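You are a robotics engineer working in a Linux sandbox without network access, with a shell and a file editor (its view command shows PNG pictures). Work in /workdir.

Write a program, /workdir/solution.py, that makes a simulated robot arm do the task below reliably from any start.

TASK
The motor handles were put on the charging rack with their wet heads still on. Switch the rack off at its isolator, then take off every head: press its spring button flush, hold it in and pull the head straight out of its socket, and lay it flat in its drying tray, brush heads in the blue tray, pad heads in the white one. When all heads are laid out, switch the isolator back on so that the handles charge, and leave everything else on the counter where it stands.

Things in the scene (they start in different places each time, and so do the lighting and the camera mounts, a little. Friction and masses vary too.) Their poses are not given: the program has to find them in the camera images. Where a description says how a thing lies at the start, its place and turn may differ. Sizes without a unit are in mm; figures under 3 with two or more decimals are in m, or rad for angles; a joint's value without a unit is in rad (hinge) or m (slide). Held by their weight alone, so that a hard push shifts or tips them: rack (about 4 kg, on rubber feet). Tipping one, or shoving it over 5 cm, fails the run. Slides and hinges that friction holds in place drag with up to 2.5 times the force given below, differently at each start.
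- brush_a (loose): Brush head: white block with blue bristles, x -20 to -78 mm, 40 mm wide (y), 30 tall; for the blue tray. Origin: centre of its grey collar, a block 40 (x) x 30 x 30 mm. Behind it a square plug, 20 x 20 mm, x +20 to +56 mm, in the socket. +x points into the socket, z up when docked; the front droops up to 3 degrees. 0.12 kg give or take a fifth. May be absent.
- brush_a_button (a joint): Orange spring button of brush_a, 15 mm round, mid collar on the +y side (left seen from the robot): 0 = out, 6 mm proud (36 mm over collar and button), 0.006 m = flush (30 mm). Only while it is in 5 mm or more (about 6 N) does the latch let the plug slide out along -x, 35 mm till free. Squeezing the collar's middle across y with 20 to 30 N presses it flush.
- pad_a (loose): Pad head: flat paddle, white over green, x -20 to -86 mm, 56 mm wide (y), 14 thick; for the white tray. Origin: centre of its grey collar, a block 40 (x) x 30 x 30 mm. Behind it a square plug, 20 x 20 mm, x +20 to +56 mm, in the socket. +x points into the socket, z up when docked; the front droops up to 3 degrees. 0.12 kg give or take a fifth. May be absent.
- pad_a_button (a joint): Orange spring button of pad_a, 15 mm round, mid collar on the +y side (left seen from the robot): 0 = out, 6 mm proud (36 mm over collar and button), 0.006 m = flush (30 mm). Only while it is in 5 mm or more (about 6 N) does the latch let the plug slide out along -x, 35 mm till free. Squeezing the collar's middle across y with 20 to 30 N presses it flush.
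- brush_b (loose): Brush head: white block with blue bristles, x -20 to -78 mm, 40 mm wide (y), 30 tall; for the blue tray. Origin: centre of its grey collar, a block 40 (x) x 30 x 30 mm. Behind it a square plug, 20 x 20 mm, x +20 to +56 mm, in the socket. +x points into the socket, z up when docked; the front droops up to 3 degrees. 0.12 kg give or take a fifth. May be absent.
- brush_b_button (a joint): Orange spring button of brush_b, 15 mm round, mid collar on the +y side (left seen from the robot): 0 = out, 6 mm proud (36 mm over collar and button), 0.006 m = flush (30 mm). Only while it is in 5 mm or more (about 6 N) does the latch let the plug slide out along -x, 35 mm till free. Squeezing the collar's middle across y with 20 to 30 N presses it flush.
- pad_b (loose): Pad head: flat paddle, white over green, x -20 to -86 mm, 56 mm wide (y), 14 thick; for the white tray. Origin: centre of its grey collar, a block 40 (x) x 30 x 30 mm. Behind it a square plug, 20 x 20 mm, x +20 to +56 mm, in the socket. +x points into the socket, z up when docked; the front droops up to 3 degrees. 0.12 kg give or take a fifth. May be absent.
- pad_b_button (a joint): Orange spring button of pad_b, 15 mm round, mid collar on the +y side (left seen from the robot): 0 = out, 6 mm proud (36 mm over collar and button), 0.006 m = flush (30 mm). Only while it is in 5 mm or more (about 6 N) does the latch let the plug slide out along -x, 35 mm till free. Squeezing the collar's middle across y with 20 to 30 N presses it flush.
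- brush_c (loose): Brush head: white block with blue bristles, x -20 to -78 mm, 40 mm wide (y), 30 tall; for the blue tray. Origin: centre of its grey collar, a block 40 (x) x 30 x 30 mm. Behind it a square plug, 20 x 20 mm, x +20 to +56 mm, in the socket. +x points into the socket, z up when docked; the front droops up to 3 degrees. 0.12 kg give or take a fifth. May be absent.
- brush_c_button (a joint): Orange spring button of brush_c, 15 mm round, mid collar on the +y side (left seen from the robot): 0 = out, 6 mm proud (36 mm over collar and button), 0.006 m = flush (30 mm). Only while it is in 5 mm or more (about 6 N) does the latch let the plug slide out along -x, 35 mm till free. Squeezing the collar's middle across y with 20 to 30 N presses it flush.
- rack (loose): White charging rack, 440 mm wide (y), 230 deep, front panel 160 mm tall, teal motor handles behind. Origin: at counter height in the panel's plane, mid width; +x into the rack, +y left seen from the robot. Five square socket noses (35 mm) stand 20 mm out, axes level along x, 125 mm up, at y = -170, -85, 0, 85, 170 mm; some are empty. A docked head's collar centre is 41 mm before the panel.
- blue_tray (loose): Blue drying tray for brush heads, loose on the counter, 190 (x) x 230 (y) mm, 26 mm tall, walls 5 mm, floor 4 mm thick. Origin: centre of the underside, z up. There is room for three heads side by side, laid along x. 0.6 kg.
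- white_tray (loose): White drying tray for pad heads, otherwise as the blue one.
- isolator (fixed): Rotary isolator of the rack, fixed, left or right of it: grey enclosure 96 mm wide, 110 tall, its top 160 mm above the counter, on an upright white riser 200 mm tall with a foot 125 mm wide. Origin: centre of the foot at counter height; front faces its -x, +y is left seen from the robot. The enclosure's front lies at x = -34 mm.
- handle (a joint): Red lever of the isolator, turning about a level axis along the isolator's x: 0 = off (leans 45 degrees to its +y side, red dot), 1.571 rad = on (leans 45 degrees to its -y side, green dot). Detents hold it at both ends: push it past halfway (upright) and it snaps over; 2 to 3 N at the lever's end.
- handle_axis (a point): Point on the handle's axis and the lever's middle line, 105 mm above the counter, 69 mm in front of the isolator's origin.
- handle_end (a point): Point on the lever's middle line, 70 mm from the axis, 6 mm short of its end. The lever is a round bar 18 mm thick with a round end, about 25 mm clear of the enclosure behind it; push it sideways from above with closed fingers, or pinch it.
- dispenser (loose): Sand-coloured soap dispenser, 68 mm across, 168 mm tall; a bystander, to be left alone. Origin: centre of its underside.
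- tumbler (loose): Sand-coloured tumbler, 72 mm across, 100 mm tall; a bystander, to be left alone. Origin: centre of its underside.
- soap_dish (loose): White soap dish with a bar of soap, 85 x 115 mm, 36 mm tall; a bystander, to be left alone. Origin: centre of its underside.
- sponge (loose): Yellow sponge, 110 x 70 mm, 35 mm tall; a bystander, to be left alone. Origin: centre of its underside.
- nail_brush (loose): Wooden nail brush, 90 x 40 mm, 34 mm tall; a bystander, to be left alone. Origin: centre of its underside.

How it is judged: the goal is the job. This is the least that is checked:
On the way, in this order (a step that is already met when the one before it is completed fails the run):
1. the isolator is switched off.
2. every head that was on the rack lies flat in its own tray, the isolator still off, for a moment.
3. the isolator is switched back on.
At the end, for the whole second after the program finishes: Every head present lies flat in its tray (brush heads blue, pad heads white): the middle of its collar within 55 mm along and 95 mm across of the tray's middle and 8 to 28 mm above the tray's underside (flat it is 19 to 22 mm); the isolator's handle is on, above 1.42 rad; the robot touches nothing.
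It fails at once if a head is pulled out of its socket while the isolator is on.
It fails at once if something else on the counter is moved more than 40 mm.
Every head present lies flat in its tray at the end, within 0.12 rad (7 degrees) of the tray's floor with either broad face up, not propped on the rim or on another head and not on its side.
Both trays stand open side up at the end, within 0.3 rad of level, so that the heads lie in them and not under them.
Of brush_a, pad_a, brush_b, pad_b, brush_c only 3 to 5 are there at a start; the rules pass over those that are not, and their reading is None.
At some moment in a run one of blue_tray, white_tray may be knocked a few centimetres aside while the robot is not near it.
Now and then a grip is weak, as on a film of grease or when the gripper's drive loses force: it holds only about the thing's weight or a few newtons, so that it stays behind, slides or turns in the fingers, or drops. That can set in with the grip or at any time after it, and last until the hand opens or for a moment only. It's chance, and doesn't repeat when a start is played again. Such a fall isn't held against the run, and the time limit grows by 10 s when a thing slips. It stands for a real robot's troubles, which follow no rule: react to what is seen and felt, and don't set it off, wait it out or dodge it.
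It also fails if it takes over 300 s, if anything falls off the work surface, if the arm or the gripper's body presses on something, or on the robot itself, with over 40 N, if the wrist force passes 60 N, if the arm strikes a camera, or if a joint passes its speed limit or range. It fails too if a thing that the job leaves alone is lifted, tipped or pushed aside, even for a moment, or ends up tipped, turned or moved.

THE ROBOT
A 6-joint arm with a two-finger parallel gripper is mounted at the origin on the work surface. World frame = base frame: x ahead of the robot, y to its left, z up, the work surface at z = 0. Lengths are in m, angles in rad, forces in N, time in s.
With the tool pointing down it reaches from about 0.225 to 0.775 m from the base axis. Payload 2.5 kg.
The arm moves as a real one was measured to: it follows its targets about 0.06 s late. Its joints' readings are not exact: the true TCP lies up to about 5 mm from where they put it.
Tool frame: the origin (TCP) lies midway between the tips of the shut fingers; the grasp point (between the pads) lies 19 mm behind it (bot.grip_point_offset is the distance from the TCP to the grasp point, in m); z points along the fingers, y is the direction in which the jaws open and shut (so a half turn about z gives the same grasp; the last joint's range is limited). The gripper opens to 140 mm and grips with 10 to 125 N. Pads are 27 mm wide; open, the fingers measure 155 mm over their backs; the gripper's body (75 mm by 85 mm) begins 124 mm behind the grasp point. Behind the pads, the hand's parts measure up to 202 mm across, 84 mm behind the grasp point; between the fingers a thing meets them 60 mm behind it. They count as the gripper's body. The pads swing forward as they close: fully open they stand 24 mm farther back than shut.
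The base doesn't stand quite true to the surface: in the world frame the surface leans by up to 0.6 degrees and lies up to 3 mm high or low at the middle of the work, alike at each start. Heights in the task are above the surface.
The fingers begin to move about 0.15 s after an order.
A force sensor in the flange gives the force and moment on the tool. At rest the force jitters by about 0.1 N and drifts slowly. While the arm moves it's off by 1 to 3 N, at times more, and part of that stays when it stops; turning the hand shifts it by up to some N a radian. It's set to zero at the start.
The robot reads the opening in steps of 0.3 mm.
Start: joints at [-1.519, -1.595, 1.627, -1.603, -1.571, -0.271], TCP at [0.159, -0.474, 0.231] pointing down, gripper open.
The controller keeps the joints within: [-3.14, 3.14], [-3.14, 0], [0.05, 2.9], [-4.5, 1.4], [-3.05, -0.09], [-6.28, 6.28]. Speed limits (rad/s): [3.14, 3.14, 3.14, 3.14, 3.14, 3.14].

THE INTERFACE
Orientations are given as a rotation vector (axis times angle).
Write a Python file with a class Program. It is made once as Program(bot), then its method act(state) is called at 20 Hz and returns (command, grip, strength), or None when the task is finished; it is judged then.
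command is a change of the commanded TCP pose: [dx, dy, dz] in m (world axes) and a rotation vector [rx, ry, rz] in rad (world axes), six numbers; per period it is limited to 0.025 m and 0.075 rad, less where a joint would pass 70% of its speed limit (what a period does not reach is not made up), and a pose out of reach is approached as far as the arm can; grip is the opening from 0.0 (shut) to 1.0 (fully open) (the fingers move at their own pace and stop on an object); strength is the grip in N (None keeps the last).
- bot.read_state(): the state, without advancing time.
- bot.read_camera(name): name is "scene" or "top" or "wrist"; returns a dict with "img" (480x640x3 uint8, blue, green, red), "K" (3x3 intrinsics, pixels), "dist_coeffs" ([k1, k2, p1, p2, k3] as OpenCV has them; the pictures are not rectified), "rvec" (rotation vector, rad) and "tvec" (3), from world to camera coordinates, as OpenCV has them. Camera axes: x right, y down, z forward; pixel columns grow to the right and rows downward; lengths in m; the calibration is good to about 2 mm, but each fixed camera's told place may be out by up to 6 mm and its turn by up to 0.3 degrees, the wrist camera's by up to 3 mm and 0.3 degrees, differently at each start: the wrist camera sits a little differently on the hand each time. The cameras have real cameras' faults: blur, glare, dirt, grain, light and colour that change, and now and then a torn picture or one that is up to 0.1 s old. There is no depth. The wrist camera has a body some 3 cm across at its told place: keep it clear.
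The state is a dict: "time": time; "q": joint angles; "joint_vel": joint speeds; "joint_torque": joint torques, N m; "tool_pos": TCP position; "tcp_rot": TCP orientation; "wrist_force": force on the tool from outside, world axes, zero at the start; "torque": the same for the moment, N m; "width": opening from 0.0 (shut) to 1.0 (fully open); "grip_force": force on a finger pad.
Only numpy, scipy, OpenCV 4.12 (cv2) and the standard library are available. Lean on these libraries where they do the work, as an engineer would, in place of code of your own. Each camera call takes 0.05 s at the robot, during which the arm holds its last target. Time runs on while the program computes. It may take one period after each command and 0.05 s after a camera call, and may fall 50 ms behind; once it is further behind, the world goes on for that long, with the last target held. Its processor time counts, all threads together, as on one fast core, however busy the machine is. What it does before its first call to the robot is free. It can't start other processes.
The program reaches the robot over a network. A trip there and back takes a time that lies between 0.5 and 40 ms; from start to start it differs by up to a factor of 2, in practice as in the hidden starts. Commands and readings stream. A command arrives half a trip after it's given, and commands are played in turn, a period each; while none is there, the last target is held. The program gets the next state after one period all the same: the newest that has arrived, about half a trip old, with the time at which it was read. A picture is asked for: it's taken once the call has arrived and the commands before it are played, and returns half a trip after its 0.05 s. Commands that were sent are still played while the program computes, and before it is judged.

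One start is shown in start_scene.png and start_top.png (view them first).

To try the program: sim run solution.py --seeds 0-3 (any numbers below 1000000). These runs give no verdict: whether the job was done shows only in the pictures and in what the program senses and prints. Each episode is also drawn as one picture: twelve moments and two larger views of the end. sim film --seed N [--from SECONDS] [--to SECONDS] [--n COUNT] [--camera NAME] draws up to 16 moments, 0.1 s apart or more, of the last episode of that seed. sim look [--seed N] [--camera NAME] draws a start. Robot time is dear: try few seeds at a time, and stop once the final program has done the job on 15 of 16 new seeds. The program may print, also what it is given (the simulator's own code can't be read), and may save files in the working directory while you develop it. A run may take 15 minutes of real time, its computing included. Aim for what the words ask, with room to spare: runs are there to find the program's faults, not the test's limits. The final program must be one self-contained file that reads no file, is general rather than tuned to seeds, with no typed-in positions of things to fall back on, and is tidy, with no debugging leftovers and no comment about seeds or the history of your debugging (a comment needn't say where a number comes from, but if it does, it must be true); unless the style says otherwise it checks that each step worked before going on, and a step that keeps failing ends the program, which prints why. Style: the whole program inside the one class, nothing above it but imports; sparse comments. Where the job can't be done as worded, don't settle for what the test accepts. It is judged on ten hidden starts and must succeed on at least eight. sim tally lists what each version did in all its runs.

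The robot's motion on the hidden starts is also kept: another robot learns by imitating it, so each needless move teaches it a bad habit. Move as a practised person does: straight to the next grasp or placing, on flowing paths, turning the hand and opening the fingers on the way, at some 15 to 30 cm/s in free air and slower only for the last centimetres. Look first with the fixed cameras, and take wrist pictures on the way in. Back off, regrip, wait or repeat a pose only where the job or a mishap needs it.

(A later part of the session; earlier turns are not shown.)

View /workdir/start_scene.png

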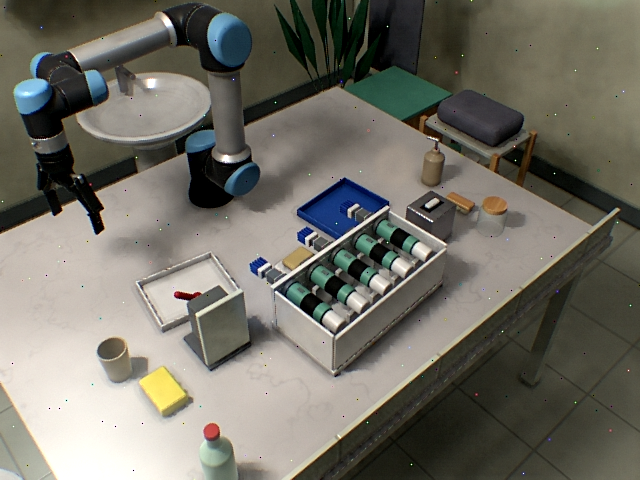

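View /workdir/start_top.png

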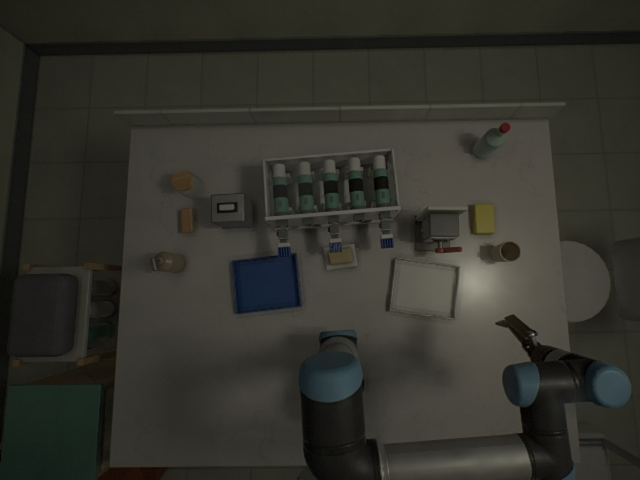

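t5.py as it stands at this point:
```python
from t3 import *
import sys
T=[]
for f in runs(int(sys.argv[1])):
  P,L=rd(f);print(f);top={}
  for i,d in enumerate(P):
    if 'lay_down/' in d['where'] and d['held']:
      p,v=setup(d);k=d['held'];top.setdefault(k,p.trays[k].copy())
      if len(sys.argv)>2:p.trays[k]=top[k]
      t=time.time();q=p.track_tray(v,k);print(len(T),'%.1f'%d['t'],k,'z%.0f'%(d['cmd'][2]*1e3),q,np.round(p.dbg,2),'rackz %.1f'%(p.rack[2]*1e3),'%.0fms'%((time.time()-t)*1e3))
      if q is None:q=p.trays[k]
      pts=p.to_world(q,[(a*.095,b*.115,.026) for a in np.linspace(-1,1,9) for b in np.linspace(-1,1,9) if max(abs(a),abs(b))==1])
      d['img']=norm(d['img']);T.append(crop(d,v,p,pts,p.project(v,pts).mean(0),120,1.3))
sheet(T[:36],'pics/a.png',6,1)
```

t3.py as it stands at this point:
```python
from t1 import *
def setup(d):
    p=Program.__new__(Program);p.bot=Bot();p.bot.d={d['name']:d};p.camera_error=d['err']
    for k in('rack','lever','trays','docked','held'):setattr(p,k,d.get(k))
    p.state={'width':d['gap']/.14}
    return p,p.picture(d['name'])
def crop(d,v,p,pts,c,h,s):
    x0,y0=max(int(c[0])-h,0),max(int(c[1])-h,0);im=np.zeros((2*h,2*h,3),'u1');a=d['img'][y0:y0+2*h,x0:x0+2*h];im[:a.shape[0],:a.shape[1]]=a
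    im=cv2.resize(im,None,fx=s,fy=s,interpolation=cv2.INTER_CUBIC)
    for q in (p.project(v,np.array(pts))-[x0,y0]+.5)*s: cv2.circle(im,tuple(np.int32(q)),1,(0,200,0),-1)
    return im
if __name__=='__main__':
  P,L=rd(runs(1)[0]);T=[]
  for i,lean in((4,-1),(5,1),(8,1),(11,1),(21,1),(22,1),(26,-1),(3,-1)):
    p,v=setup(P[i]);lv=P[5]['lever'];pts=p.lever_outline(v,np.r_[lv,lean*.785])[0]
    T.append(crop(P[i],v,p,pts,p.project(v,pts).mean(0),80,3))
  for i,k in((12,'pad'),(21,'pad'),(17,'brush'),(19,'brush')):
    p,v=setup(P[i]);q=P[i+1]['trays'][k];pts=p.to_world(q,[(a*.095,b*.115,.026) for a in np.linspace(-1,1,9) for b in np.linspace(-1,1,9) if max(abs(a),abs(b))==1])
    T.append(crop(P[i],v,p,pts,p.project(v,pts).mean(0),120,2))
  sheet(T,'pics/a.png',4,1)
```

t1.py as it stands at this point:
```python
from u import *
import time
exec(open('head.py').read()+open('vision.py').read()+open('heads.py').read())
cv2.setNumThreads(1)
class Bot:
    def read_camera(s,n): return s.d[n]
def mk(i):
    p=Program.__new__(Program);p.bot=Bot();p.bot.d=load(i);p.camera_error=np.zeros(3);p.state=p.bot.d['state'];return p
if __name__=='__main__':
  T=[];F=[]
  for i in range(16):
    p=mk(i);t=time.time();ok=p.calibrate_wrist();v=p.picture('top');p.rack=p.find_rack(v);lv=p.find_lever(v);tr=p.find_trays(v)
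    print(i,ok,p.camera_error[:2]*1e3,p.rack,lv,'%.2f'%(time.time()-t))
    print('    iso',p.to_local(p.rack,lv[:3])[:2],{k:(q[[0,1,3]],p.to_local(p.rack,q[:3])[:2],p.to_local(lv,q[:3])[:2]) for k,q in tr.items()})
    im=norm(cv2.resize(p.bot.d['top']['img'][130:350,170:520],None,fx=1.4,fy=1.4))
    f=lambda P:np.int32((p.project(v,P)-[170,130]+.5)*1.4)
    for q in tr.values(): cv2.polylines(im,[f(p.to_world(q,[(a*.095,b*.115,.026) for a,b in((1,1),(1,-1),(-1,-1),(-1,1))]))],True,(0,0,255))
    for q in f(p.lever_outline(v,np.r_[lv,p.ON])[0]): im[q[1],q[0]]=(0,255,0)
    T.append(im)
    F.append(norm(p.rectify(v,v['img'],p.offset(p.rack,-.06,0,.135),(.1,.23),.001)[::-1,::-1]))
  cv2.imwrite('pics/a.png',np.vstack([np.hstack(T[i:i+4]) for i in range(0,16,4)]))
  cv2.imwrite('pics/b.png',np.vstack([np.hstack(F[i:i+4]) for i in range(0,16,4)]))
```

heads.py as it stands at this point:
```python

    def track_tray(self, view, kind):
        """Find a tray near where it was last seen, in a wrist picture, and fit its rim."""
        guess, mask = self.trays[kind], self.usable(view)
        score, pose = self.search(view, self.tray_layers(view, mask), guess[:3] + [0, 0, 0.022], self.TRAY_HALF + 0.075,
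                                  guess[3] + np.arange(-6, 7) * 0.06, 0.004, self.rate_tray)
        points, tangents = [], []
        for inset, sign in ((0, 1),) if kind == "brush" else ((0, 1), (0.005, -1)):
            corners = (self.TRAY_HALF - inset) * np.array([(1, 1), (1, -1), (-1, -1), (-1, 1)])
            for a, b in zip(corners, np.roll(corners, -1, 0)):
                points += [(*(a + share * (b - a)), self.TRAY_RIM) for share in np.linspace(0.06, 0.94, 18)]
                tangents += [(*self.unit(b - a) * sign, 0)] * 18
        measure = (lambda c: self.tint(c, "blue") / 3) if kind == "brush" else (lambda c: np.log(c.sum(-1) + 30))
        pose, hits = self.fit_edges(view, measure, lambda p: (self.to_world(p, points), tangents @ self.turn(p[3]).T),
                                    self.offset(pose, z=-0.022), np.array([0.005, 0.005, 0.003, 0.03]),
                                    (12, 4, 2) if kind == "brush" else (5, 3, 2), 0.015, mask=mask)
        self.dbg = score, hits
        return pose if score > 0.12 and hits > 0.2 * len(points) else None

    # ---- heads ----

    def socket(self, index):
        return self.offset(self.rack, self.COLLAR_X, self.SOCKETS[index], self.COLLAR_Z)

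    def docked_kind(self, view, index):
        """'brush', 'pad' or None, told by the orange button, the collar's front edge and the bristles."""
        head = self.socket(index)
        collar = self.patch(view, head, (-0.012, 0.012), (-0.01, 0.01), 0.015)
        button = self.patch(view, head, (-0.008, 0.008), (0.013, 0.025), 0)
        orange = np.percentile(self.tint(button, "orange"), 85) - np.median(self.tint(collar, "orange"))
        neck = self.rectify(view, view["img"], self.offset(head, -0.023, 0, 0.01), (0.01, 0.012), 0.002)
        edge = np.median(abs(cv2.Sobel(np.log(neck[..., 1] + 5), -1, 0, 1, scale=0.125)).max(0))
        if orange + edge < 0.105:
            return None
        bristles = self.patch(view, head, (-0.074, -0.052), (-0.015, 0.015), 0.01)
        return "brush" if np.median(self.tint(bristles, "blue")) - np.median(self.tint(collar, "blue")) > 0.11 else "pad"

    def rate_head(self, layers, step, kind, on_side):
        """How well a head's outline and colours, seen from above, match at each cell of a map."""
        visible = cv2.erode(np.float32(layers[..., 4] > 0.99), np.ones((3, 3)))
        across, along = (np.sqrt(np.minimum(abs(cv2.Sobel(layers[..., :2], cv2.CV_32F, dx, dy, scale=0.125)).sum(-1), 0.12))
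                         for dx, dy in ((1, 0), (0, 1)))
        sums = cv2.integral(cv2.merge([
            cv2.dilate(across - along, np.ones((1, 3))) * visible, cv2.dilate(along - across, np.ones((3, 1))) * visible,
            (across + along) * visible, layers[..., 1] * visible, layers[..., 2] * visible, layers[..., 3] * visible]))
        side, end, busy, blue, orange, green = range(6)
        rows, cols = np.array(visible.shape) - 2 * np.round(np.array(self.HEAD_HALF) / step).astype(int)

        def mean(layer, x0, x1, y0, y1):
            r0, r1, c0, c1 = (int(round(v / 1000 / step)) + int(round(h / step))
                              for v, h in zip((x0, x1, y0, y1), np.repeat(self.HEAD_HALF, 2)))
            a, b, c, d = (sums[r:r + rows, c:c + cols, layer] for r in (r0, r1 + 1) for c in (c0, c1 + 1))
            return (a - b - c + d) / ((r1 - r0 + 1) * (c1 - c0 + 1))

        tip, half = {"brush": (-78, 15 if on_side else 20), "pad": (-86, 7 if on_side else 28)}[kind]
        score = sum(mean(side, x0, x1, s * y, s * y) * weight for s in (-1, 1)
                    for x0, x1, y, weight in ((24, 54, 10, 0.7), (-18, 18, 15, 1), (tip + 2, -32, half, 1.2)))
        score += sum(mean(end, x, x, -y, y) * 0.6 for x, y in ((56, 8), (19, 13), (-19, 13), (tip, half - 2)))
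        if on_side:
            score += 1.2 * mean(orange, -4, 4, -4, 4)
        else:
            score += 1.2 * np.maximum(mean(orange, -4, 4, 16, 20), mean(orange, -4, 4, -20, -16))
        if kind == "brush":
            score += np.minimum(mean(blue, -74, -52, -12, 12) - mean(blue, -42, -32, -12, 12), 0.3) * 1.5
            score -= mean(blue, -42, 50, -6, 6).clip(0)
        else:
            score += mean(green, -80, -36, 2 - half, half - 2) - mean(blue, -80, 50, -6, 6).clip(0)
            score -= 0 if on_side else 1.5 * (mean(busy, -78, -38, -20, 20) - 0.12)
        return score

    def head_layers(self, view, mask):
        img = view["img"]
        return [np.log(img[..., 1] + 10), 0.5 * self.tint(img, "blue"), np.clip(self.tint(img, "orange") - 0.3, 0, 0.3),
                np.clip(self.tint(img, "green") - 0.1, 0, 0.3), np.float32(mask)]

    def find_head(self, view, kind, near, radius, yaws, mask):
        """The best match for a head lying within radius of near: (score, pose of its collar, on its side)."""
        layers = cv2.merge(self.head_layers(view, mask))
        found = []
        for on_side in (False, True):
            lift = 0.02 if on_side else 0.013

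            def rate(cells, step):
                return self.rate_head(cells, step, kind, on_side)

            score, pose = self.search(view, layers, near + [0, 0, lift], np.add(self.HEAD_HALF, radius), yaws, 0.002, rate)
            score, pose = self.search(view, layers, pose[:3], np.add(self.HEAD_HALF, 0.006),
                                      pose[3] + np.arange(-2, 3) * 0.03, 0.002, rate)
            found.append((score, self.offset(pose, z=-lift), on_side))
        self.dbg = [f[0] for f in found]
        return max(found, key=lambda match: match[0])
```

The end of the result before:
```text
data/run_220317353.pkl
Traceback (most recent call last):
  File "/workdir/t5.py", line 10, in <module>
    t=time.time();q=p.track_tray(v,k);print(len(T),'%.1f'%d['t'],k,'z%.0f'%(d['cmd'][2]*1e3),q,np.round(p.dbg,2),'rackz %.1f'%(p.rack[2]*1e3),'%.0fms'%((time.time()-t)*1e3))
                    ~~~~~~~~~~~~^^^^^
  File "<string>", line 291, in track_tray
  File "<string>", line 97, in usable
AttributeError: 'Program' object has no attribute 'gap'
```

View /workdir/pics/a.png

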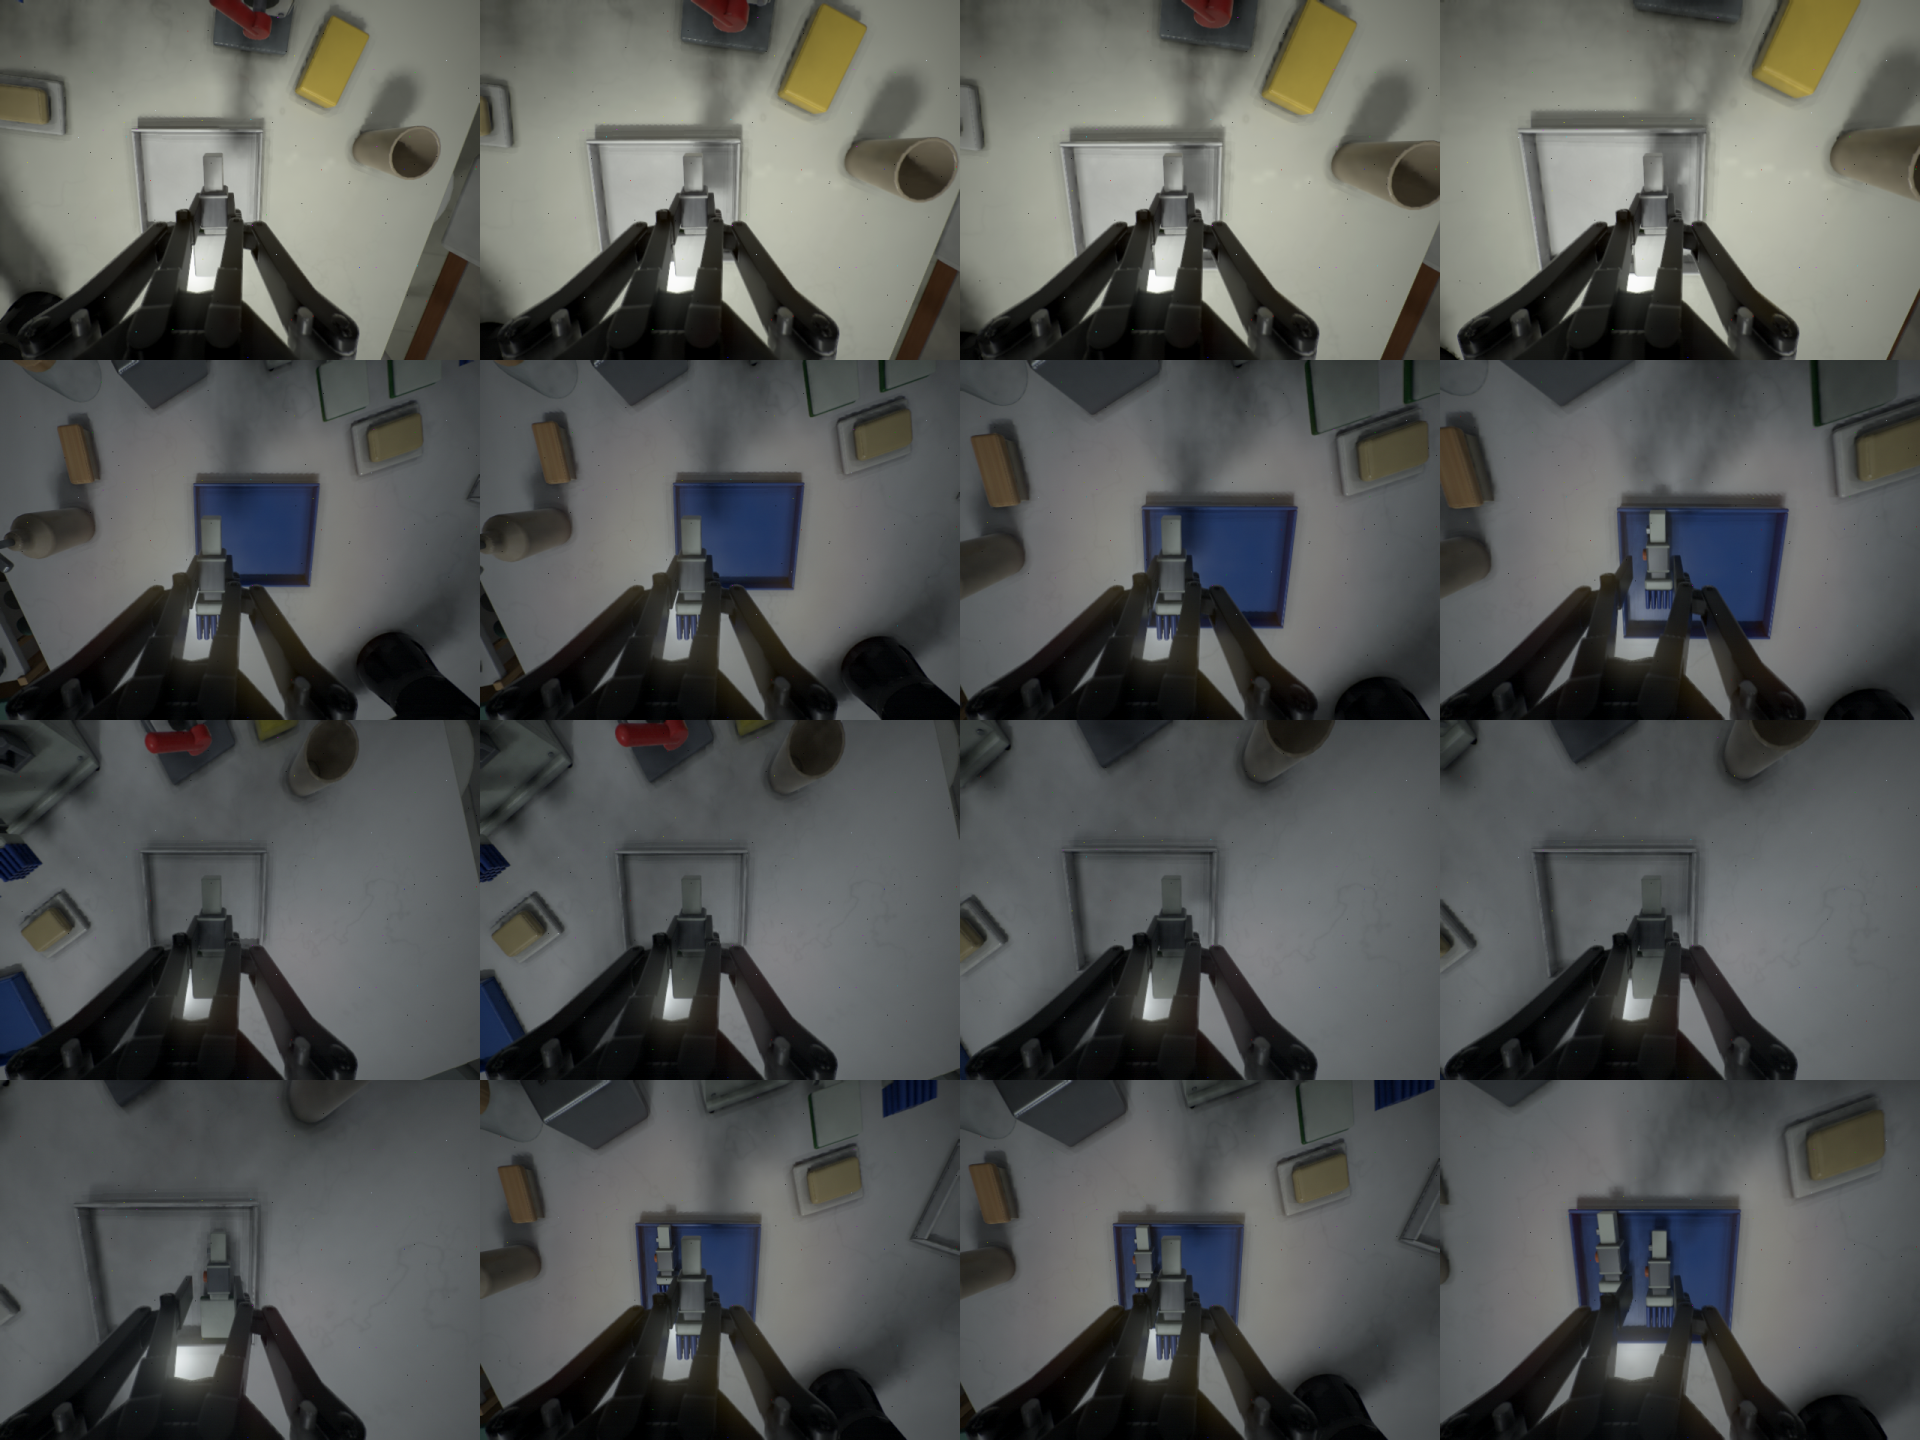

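```bash
cd /workdir; sed -i "s/+open('heads.py').read())/+open('heads.py').read()+open('motion.py').read())/; s/p.state=p.bot.d/p.held=None;p.state=p.bot.d/" t1.py; rm pics/a.png; python3 t5.py 4
```

View /workdir/pics/a.png

```text
data/run_220317353.pkl
0 10.4 brush z168 [ 0.4716  0.3606 -0.001   0.2418] [ 0.41 45.  ] rackz -1.8 25ms
1 17.2 brush z141 [ 0.4708  0.3605 -0.0018  0.2433] [ 0.37 48.  ] rackz 1.6 16ms
2 25.2 pad z168 [ 0.3545 -0.3313 -0.013   0.1453] [ 0.37 68.  ] rackz 1.2 15ms
3 25.3 pad z151 [ 0.3757 -0.3177 -0.01    0.1411] [ 0.37 60.  ] rackz 1.2 20ms
4 25.9 pad z95 [ 0.3548 -0.3304 -0.0149  0.1491] [ 0.37 60.  ] rackz 1.2 15ms
5 26.0 pad z79 [ 0.3529 -0.3234 -0.0273  0.1445] [ 0.38 58.  ] rackz 1.2 16ms
6 26.4 pad z50 [ 0.3543 -0.3234 -0.0261  0.1471] [ 0.36 72.  ] rackz 1.2 14ms
data/run_220317388.pkl
7 10.5 brush z133 [0.3474 0.2789 0.0018 0.2177] [ 0.39 43.  ] rackz 4.5 21ms
8 10.6 brush z115 [0.3473 0.279  0.0017 0.2181] [ 0.39 44.  ] rackz 4.5 13ms
9 17.4 brush z141 [0.3472 0.2786 0.0003 0.2188] [ 0.38 48.  ] rackz 3.3 13ms
10 25.3 pad z176 [ 0.4029 -0.4082 -0.0009 -0.2727] [ 0.37 79.  ] rackz 1.2 25ms
11 25.5 pad z159 [ 0.403  -0.4079 -0.0003 -0.2707] [ 0.36 81.  ] rackz 1.2 15ms
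12 32.1 pad z141 [ 0.4031 -0.4086  0.0018 -0.2712] [ 0.38 92.  ] rackz -1.0 14ms
13 39.3 brush z141 [ 0.3463  0.2785 -0.0006  0.2225] [ 0.37 47.  ] rackz -0.3 13ms
data/run_220317006.pkl
14 11.7 pad z168 [ 0.371  -0.3343  0.0099  0.1371] [ 0.39 53.  ] rackz 5.4 15ms
15 11.9 pad z151 [ 0.3716 -0.3341  0.0092  0.1348] [ 0.39 59.  ] rackz 5.4 13ms
16 19.8 brush z176 [0.344  0.2638 0.0021 0.1024] [ 0.4 45. ] rackz 2.4 12ms
17 27.2 pad z176 [ 0.3786 -0.3284  0.0074  0.138 ] [ 0.4 68. ] rackz 4.2 16ms
18 27.4 pad z159 [ 0.3611 -0.3308  0.0069  0.1444] [ 0.39 44.  ] rackz 4.2 19ms
19 27.5 pad z142 [ 0.37   -0.329   0.0065  0.132 ] [ 0.38 47.  ] rackz 4.2 14ms
20 27.7 pad z126 [ 0.37   -0.3289  0.0058  0.1345] [ 0.39 47.  ] rackz 4.2 13ms
21 35.0 brush z168 [0.3434 0.2637 0.0017 0.1034] [ 0.37 50.  ] rackz 2.3 13ms
22 41.6 brush z141 [0.3428 0.2638 0.0019 0.1037] [ 0.38 47.  ] rackz 3.4 13ms
data/run_220317066.pkl
23 10.3 brush z176 [ 0.3493  0.2588  0.0017 -0.2073] [ 0.41 44.  ] rackz 0.5 14ms
24 10.5 brush z160 [ 0.3736  0.2535  0.0014 -0.2051] [ 0.42 28.  ] rackz 0.5 13ms
25 11.1 brush z96 [ 0.3716  0.2538  0.0019 -0.203 ] [ 0.37 26.  ] rackz 0.5 14ms
26 18.3 pad z168 [ 0.3417 -0.3122 -0.0099 -0.4768] [ 0.36 54.  ] rackz 4.2 14ms
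27 18.4 pad z151 [ 0.3494 -0.3158 -0.0104 -0.4753] [ 0.38 67.  ] rackz 4.2 13ms
28 18.9 pad z97 [ 0.3434 -0.3109 -0.0137 -0.4806] [ 0.37 51.  ] rackz 4.2 14ms
29 19.1 pad z81 [ 0.3429 -0.311  -0.0126 -0.4843] [ 0.37 43.  ] rackz 4.2 14ms
30 26.3 brush z168 [ 0.3486  0.2583  0.0012 -0.2063] [ 0.37 45.  ] rackz 0.6 13ms
31 26.5 brush z151 [ 0.3487  0.2585  0.001  -0.2086] [ 0.36 43.  ] rackz 0.6 13ms
32 33.8 pad z176 [ 0.355  -0.306   0.0007 -0.4783] [ 0.41 94.  ] rackz 3.2 14ms
33 34.0 pad z160 [ 0.3552 -0.3058  0.0012 -0.478 ] [ 0.38 90.  ] rackz 3.2 15ms
34 41.1 brush z133 [ 0.3733  0.2535  0.0005 -0.2103] [ 0.38 29.  ] rackz 1.8 12ms
35 41.3 brush z116 [ 0.3717  0.254   0.0003 -0.2136] [ 0.37 29.  ] rackz 1.8 13ms
```

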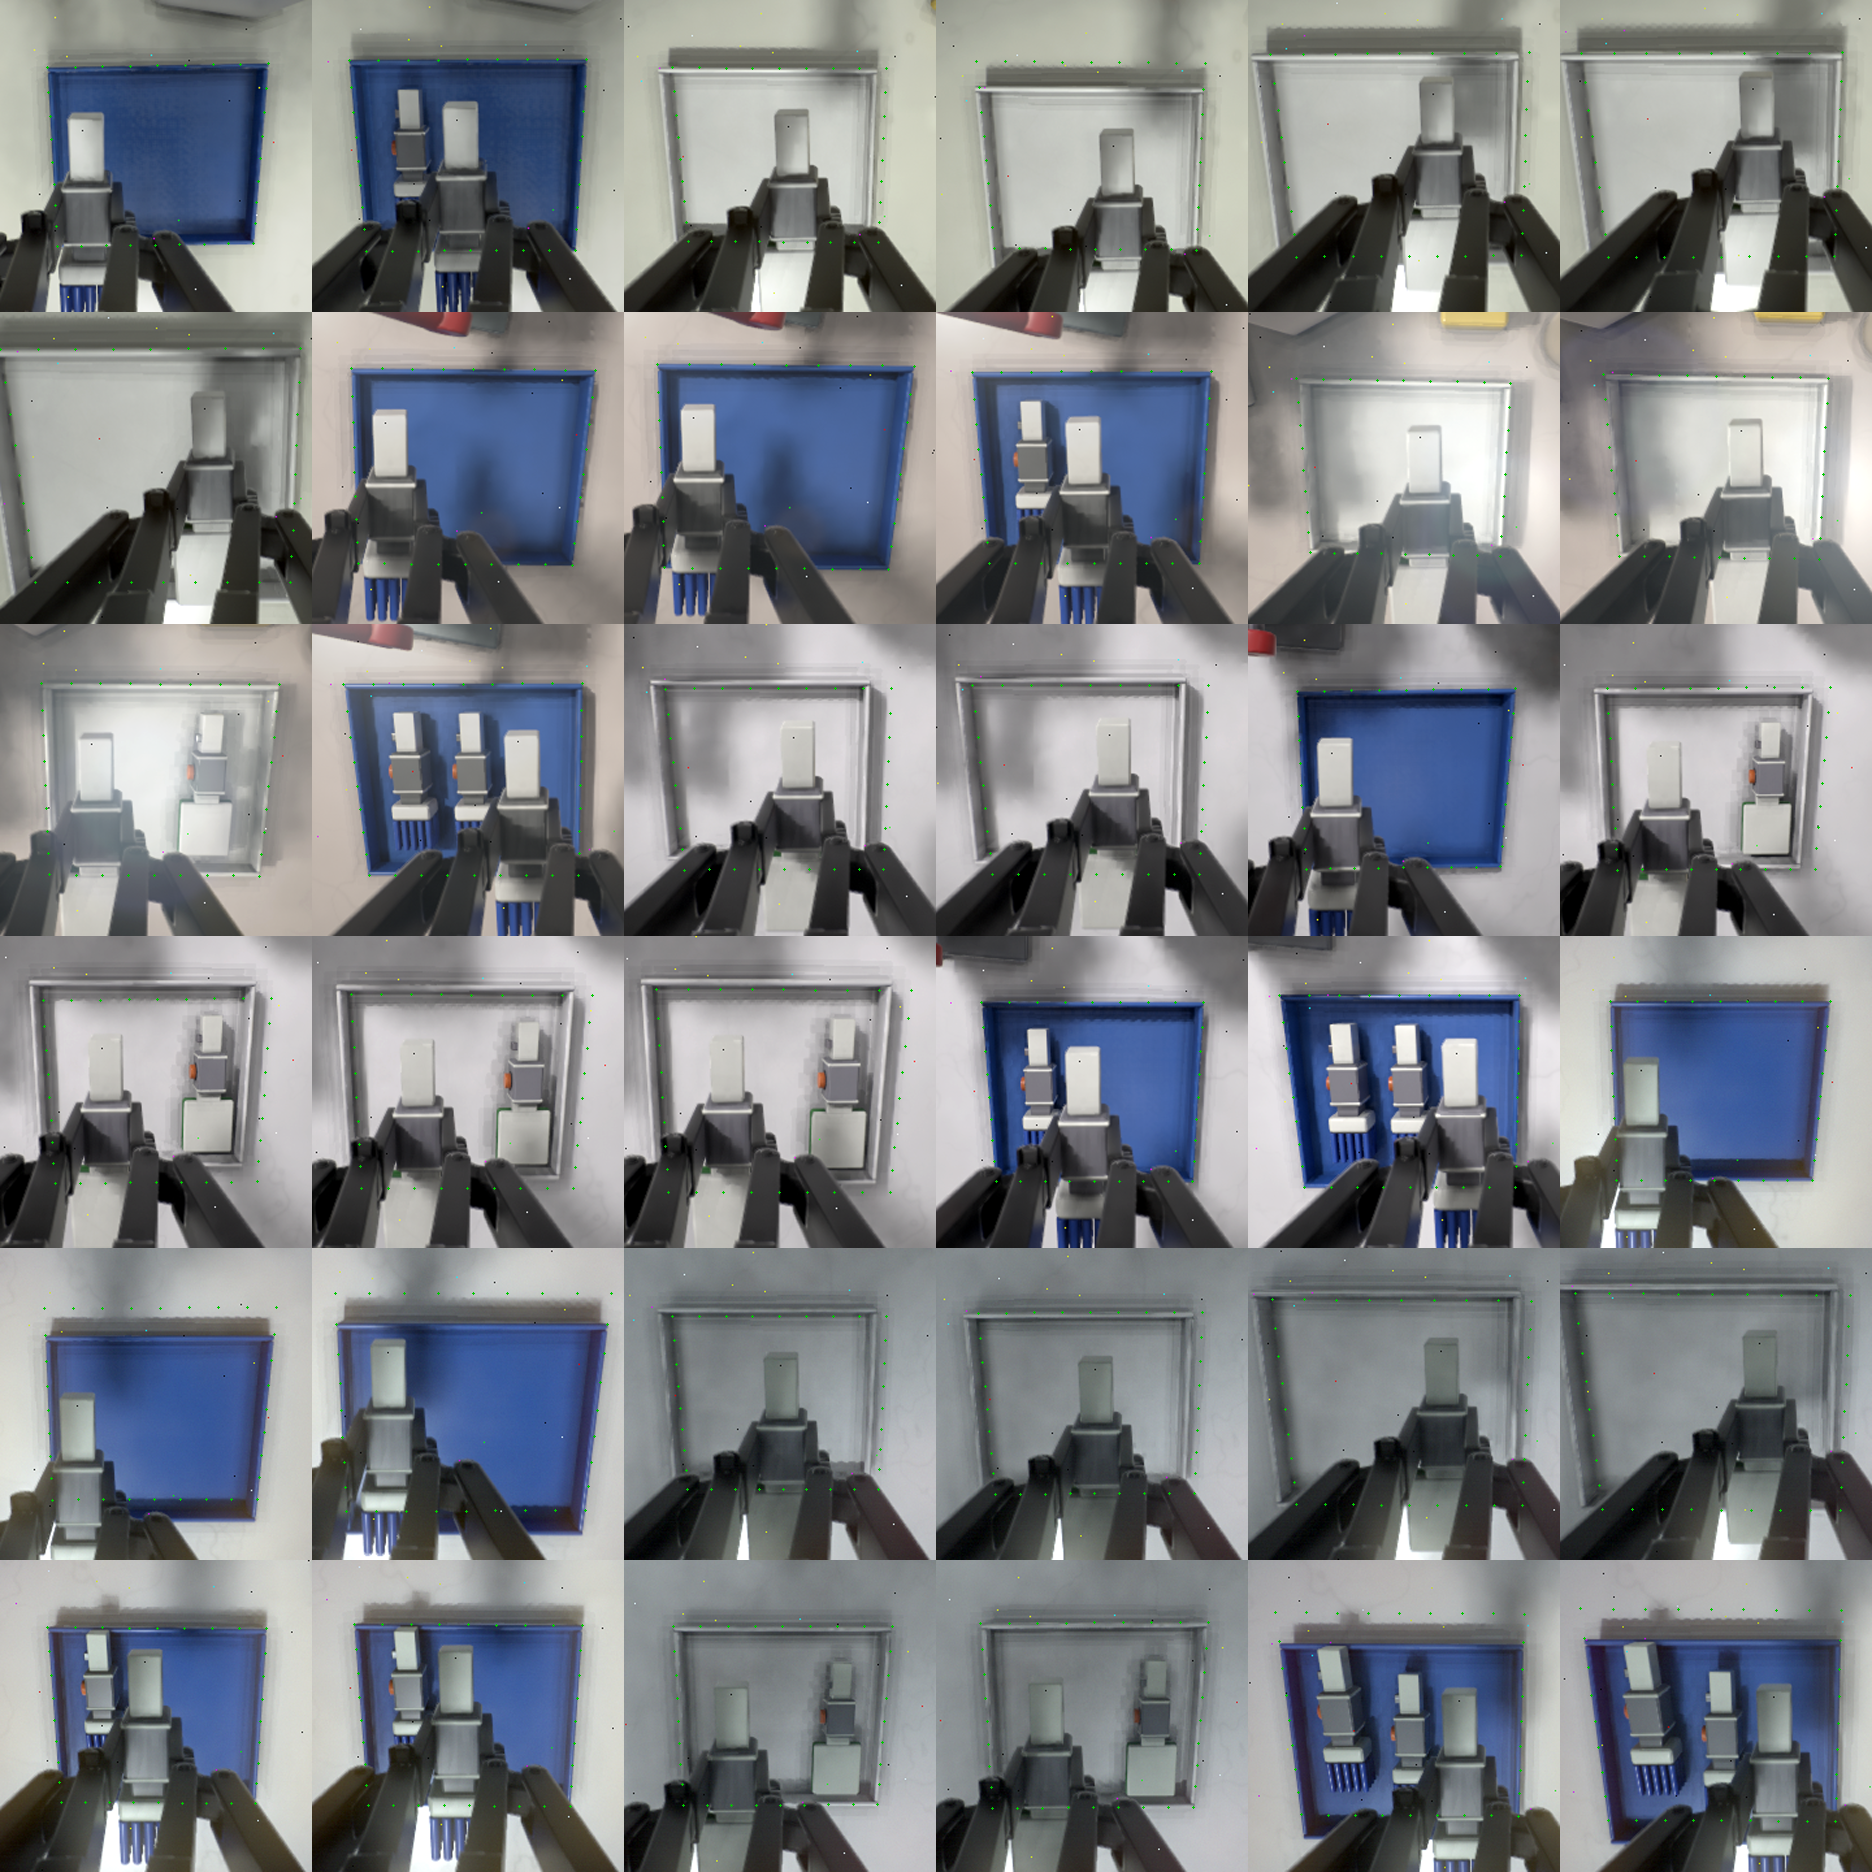

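```bash
cd /workdir; python3 - <<'E'
s=open('heads.py').read()
a=s.index("    def track_tray");b=s.index("        points, tangents = [], []")
s=s[:a]+'''    def rate_rim(self, layers, step, kind):
        """From close by, the blue tray's rim is a step in colour and the white tray's a bright line."""
        reach = int(round(0.005 / step))
        hx, hy = np.round((self.TRAY_HALF - 0.0025) / step).astype(int)
        score = 0
        for flip, (across, along) in enumerate(((hx, hy), (hy, hx))):
            tone, visible = (np.ascontiguousarray(layer.T if flip else layer) for layer in cv2.split(layers))
            visible = cv2.erode(np.float32(visible > 0.99), np.ones((2 * reach + 1, 1)))
            share = np.maximum(cv2.blur(visible, (2 * along - 1, 1)), 0.5)
            for side, rows in ((-1, slice(0, -2 * across)), (1, slice(2 * across, None))):
                outside, inside = tone - np.roll(tone, -side * reach, 0), tone - np.roll(tone, side * reach, 0)
                if kind == "brush":
                    rim = np.clip(outside - np.maximum(inside, 0) - 0.1, 0, 0.3) * 0.5
                else:
                    rim = np.clip(0.6 * np.minimum(outside, inside) + 0.2 * (outside + inside), 0, 0.15)
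                strength = np.sqrt(np.maximum(cv2.blur(rim * visible, (2 * along - 1, 1)), 0) / share)[rows, along:-along]
                score = score + (strength.T if flip else strength) / 4
        return score

    def track_tray(self, view, kind):
        """Find a tray near where it was last seen, in a wrist picture, and fit its rim."""
        guess, mask = self.at_height(self.trays[kind], self.rack[2]), self.usable(view)
        measure = (lambda c: self.tint(c, "blue")) if kind == "brush" else (lambda c: np.log(c.sum(-1) + 30))
        layers = cv2.merge([cv2.GaussianBlur(measure(view["img"]), (3, 3), 0), np.float32(mask)])
        score, pose = self.search(view, layers, guess[:3] + [0, 0, self.TRAY_RIM], self.TRAY_HALF + 0.075,
                                  guess[3] + np.arange(-9, 10) * 0.04, 0.0025, lambda m, step: self.rate_rim(m, step, kind))
'''+s[b:]
a=s.index('        measure = (lambda c: self.tint(c, "blue") / 3)');b=s.index("    # ---- heads")
s=s[:a]+'''        pose, hits = self.fit_edges(view, measure, lambda p: (self.to_world(p, points), tangents @ self.turn(p[3]).T),
                                    self.offset(pose, z=-self.TRAY_RIM), np.array([0.005, 0.005, 0.003, 0.03]),
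                                    (4, 3, 2), 0.06 if kind == "brush" else 0.015, mask=mask)
        self.dbg = score, hits
        return pose if score > 0.08 and hits > 0.3 * len(points) and abs(pose[2] - guess[2]) < 0.009 else None

'''+s[b:]
open('heads.py','w').write(s)
E
rm pics/a.png; python3 t5.py 5 top
```

```text
data/run_220058730.pkl
Traceback (most recent call last):
  File "/workdir/t5.py", line 7, in <module>
    if 'lay_down/' in d['where'] and d['held']:
                                     ~^^^^^^^^
KeyError: 'held'
```

```bash
cd /workdir; python3 t5.py 4 top
```

```text
data/run_220317353.pkl
0 10.4 brush z168 [ 0.4716  0.3605 -0.0011  0.242 ] [ 0.32 45.  ] rackz -1.8 38ms
1 17.2 brush z141 [ 0.4708  0.3605 -0.0018  0.2434] [ 0.29 48.  ] rackz 1.6 32ms
2 25.2 pad z168 [ 0.3529 -0.3197 -0.0014  0.1435] [ 0.26 98.  ] rackz 1.2 52ms
3 25.3 pad z151 [ 0.3532 -0.3195 -0.0014  0.1433] [ 0.26 95.  ] rackz 1.2 52ms
4 25.9 pad z95 [ 0.354  -0.3192 -0.0009  0.1477] [ 0.27 82.  ] rackz 1.2 54ms
5 26.0 pad z79 [ 0.3541 -0.3188 -0.0013  0.1426] [ 0.26 66.  ] rackz 1.2 55ms
6 26.4 pad z50 [ 0.3539 -0.3188 -0.001   0.1452] [ 0.26 81.  ] rackz 1.2 55ms
data/run_220317388.pkl
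7 10.5 brush z133 [0.3474 0.2789 0.0018 0.2176] [ 0.3 43. ] rackz 4.5 31ms
8 10.6 brush z115 [0.3473 0.279  0.0017 0.2182] [ 0.3 44. ] rackz 4.5 30ms
9 17.4 brush z141 [0.3472 0.2786 0.0003 0.2189] [ 0.29 48.  ] rackz 3.3 30ms
10 25.3 pad z176 [ 0.4029 -0.4082 -0.0008 -0.2727] [ 0.2 78. ] rackz 1.2 34ms
11 25.5 pad z159 [ 0.403  -0.4079 -0.0002 -0.2706] [ 0.2 81. ] rackz 1.2 35ms
12 32.1 pad z141 [ 0.4031 -0.4086  0.0018 -0.2713] [ 0.25 92.  ] rackz -1.0 35ms
13 39.3 brush z141 [ 0.3463  0.2785 -0.0006  0.2224] [ 0.28 47.  ] rackz -0.3 32ms
data/run_220317006.pkl
14 11.7 pad z168 [ 0.3762 -0.3119  0.0024  0.1328] [ 0.23 86.  ] rackz 5.4 33ms
15 11.9 pad z151 [ 0.3762 -0.3117  0.0021  0.133 ] [ 0.24 87.  ] rackz 5.4 35ms
16 19.8 brush z176 [0.344  0.2638 0.0021 0.1023] [ 0.32 45.  ] rackz 2.4 30ms
17 27.2 pad z176 [ 0.3763 -0.3124  0.0027  0.1343] [ 0.3 94. ] rackz 4.2 34ms
18 27.4 pad z159 [ 0.3764 -0.3123  0.0027  0.1338] [ 0.29 95.  ] rackz 4.2 34ms
19 27.5 pad z142 [ 0.3766 -0.3123  0.0029  0.1359] [ 0.29 97.  ] rackz 4.2 34ms
20 27.7 pad z126 [ 0.3766 -0.3123  0.0029  0.1349] [ 0.3 96. ] rackz 4.2 35ms
21 35.0 brush z168 [0.3434 0.2637 0.0017 0.1033] [ 0.29 50.  ] rackz 2.3 29ms
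22 41.6 brush z141 [0.3428 0.2638 0.0019 0.1037] [ 0.29 47.  ] rackz 3.4 31ms
data/run_220317066.pkl
23 10.3 brush z176 [ 0.3493  0.2588  0.0017 -0.2073] [ 0.23 44.  ] rackz 0.5 29ms
24 10.5 brush z160 [ 0.3493  0.2588  0.002  -0.2072] [ 0.22 44.  ] rackz 0.5 29ms
25 11.1 brush z96 [ 0.3487  0.2586  0.002  -0.204 ] [ 0.21 38.  ] rackz 0.5 29ms
26 18.3 pad z168 [ 0.355  -0.3053 -0.0002 -0.4799] [ 0.23 92.  ] rackz 4.2 33ms
27 18.4 pad z151 [ 0.355  -0.3052 -0.0001 -0.476 ] [ 0.24 90.  ] rackz 4.2 35ms
28 18.9 pad z97 [ 0.356  -0.3044 -0.0007 -0.4809] [ 0.18 83.  ] rackz 4.2 34ms
29 19.1 pad z81 [ 0.3559 -0.3042 -0.0003 -0.4795] [ 0.22 88.  ] rackz 4.2 37ms
30 26.3 brush z168 [ 0.3486  0.2584  0.0011 -0.2064] [ 0.17 45.  ] rackz 0.6 28ms
31 26.5 brush z151 [ 0.3487  0.2585  0.001  -0.2087] [ 0.17 43.  ] rackz 0.6 29ms
32 33.8 pad z176 [ 0.355  -0.306   0.0008 -0.4785] [ 0.28 95.  ] rackz 3.2 33ms
33 34.0 pad z160 [ 0.3552 -0.3058  0.0013 -0.4781] [ 0.27 90.  ] rackz 3.2 32ms
34 41.1 brush z133 [ 0.3484  0.2587  0.0005 -0.2102] [ 0.24 46.  ] rackz 1.8 28ms
35 41.3 brush z116 [ 0.3484  0.2589  0.0006 -0.2101] [ 0.23 46.  ] rackz 1.8 29ms
```

```bash
cd /workdir; cat > t6.py <<'E'
from t3 import *
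import sys
T=[]
for f in runs(int(sys.argv[1])):
  P,L=rd(f)
  for i,d in enumerate(P):
    if d['where']=='lay_down':
      p,v=setup(d);k,q=d['last'];q=q.copy();q[2]=.02
      t=time.time();s,r,side=p.find_head(v,k,q[:3],.03,np.arange(-3.14,3.14,.1),p.usable(v));a=np.round(p.dbg,2)
      p.find_head(v,k,q[:3],.03,q[3]+np.arange(1.5,4.7,.1),p.usable(v))
      print(len(T),k,np.round(p.to_local(q,r[:3])*1e3),'%.2f'%(r[3]-q[3]),a,'wrong yaw',np.round(p.dbg,2),'gap %.0f'%(d['gap']*1e3))
      pts=p.to_world(r,[(x,0,.013) for x in np.linspace(-.08,.056,9)])
      d['img']=norm(d['img']);d['img'][p.usable(v)==0]//=2;T.append(crop(d,v,p,pts,(290,240),100,1.5))
sheet(T[:24],'pics/a.png',6,1)
E
python3 t6.py 4
```

View /workdir/pics/a.png

```text
0 brush [ 0. -4.  0.] -0.01 [1.92 1.81] wrong yaw [1.37 1.25] gap 48
1 brush [ 2. -4.  0.] -0.01 [2.   1.85] wrong yaw [1.38 1.28] gap 48
2 brush [-0. -2.  0.] 0.00 [1.86 1.82] wrong yaw [1.16 1.15] gap 48
3 brush [-2. -2.  0.] -0.06 [1.91 1.86] wrong yaw [1.18 1.18] gap 48
4 pad [ 2. -4.  0.] 0.00 [1.31 0.99] wrong yaw [0.72 0.91] gap 48
5 pad [ 2. -4.  0.] 0.00 [1.38 1.02] wrong yaw [0.61 0.94] gap 48
6 brush [-4. -2.  0.] -0.03 [1.96 1.86] wrong yaw [1.13 1.18] gap 48
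7 pad [ 4. -4.  0.] 0.03 [1.58 1.14] wrong yaw [0.86 1.06] gap 48
8 brush [ 2. -4.  0.] -0.01 [1.93 1.84] wrong yaw [1.33 1.11] gap 48
9 pad [ 2. -4.  0.] -0.00 [1.61 1.26] wrong yaw [0.74 1.06] gap 48
10 brush [-0. -4.  0.] -0.01 [2.02 1.81] wrong yaw [1.43 1.11] gap 48
11 brush [-2. -2.  0.] -0.04 [1.92 1.75] wrong yaw [1.23 1.03] gap 48
12 brush [-4. -4.  0.] -0.01 [1.9  1.72] wrong yaw [1.05 1.11] gap 48
13 pad [ 2. -4.  0.] 0.01 [1.1  1.03] wrong yaw [0.61 1.  ] gap 48
14 brush [-0. -6.  0.] -0.00 [1.87 1.69] wrong yaw [1.37 1.29] gap 48
15 pad [ 2. -6.  0.] 0.01 [1.15 0.96] wrong yaw [0.74 0.98] gap 48
16 brush [-4. -4.  0.] 0.00 [1.95 1.81] wrong yaw [1.01 1.04] gap 48
```

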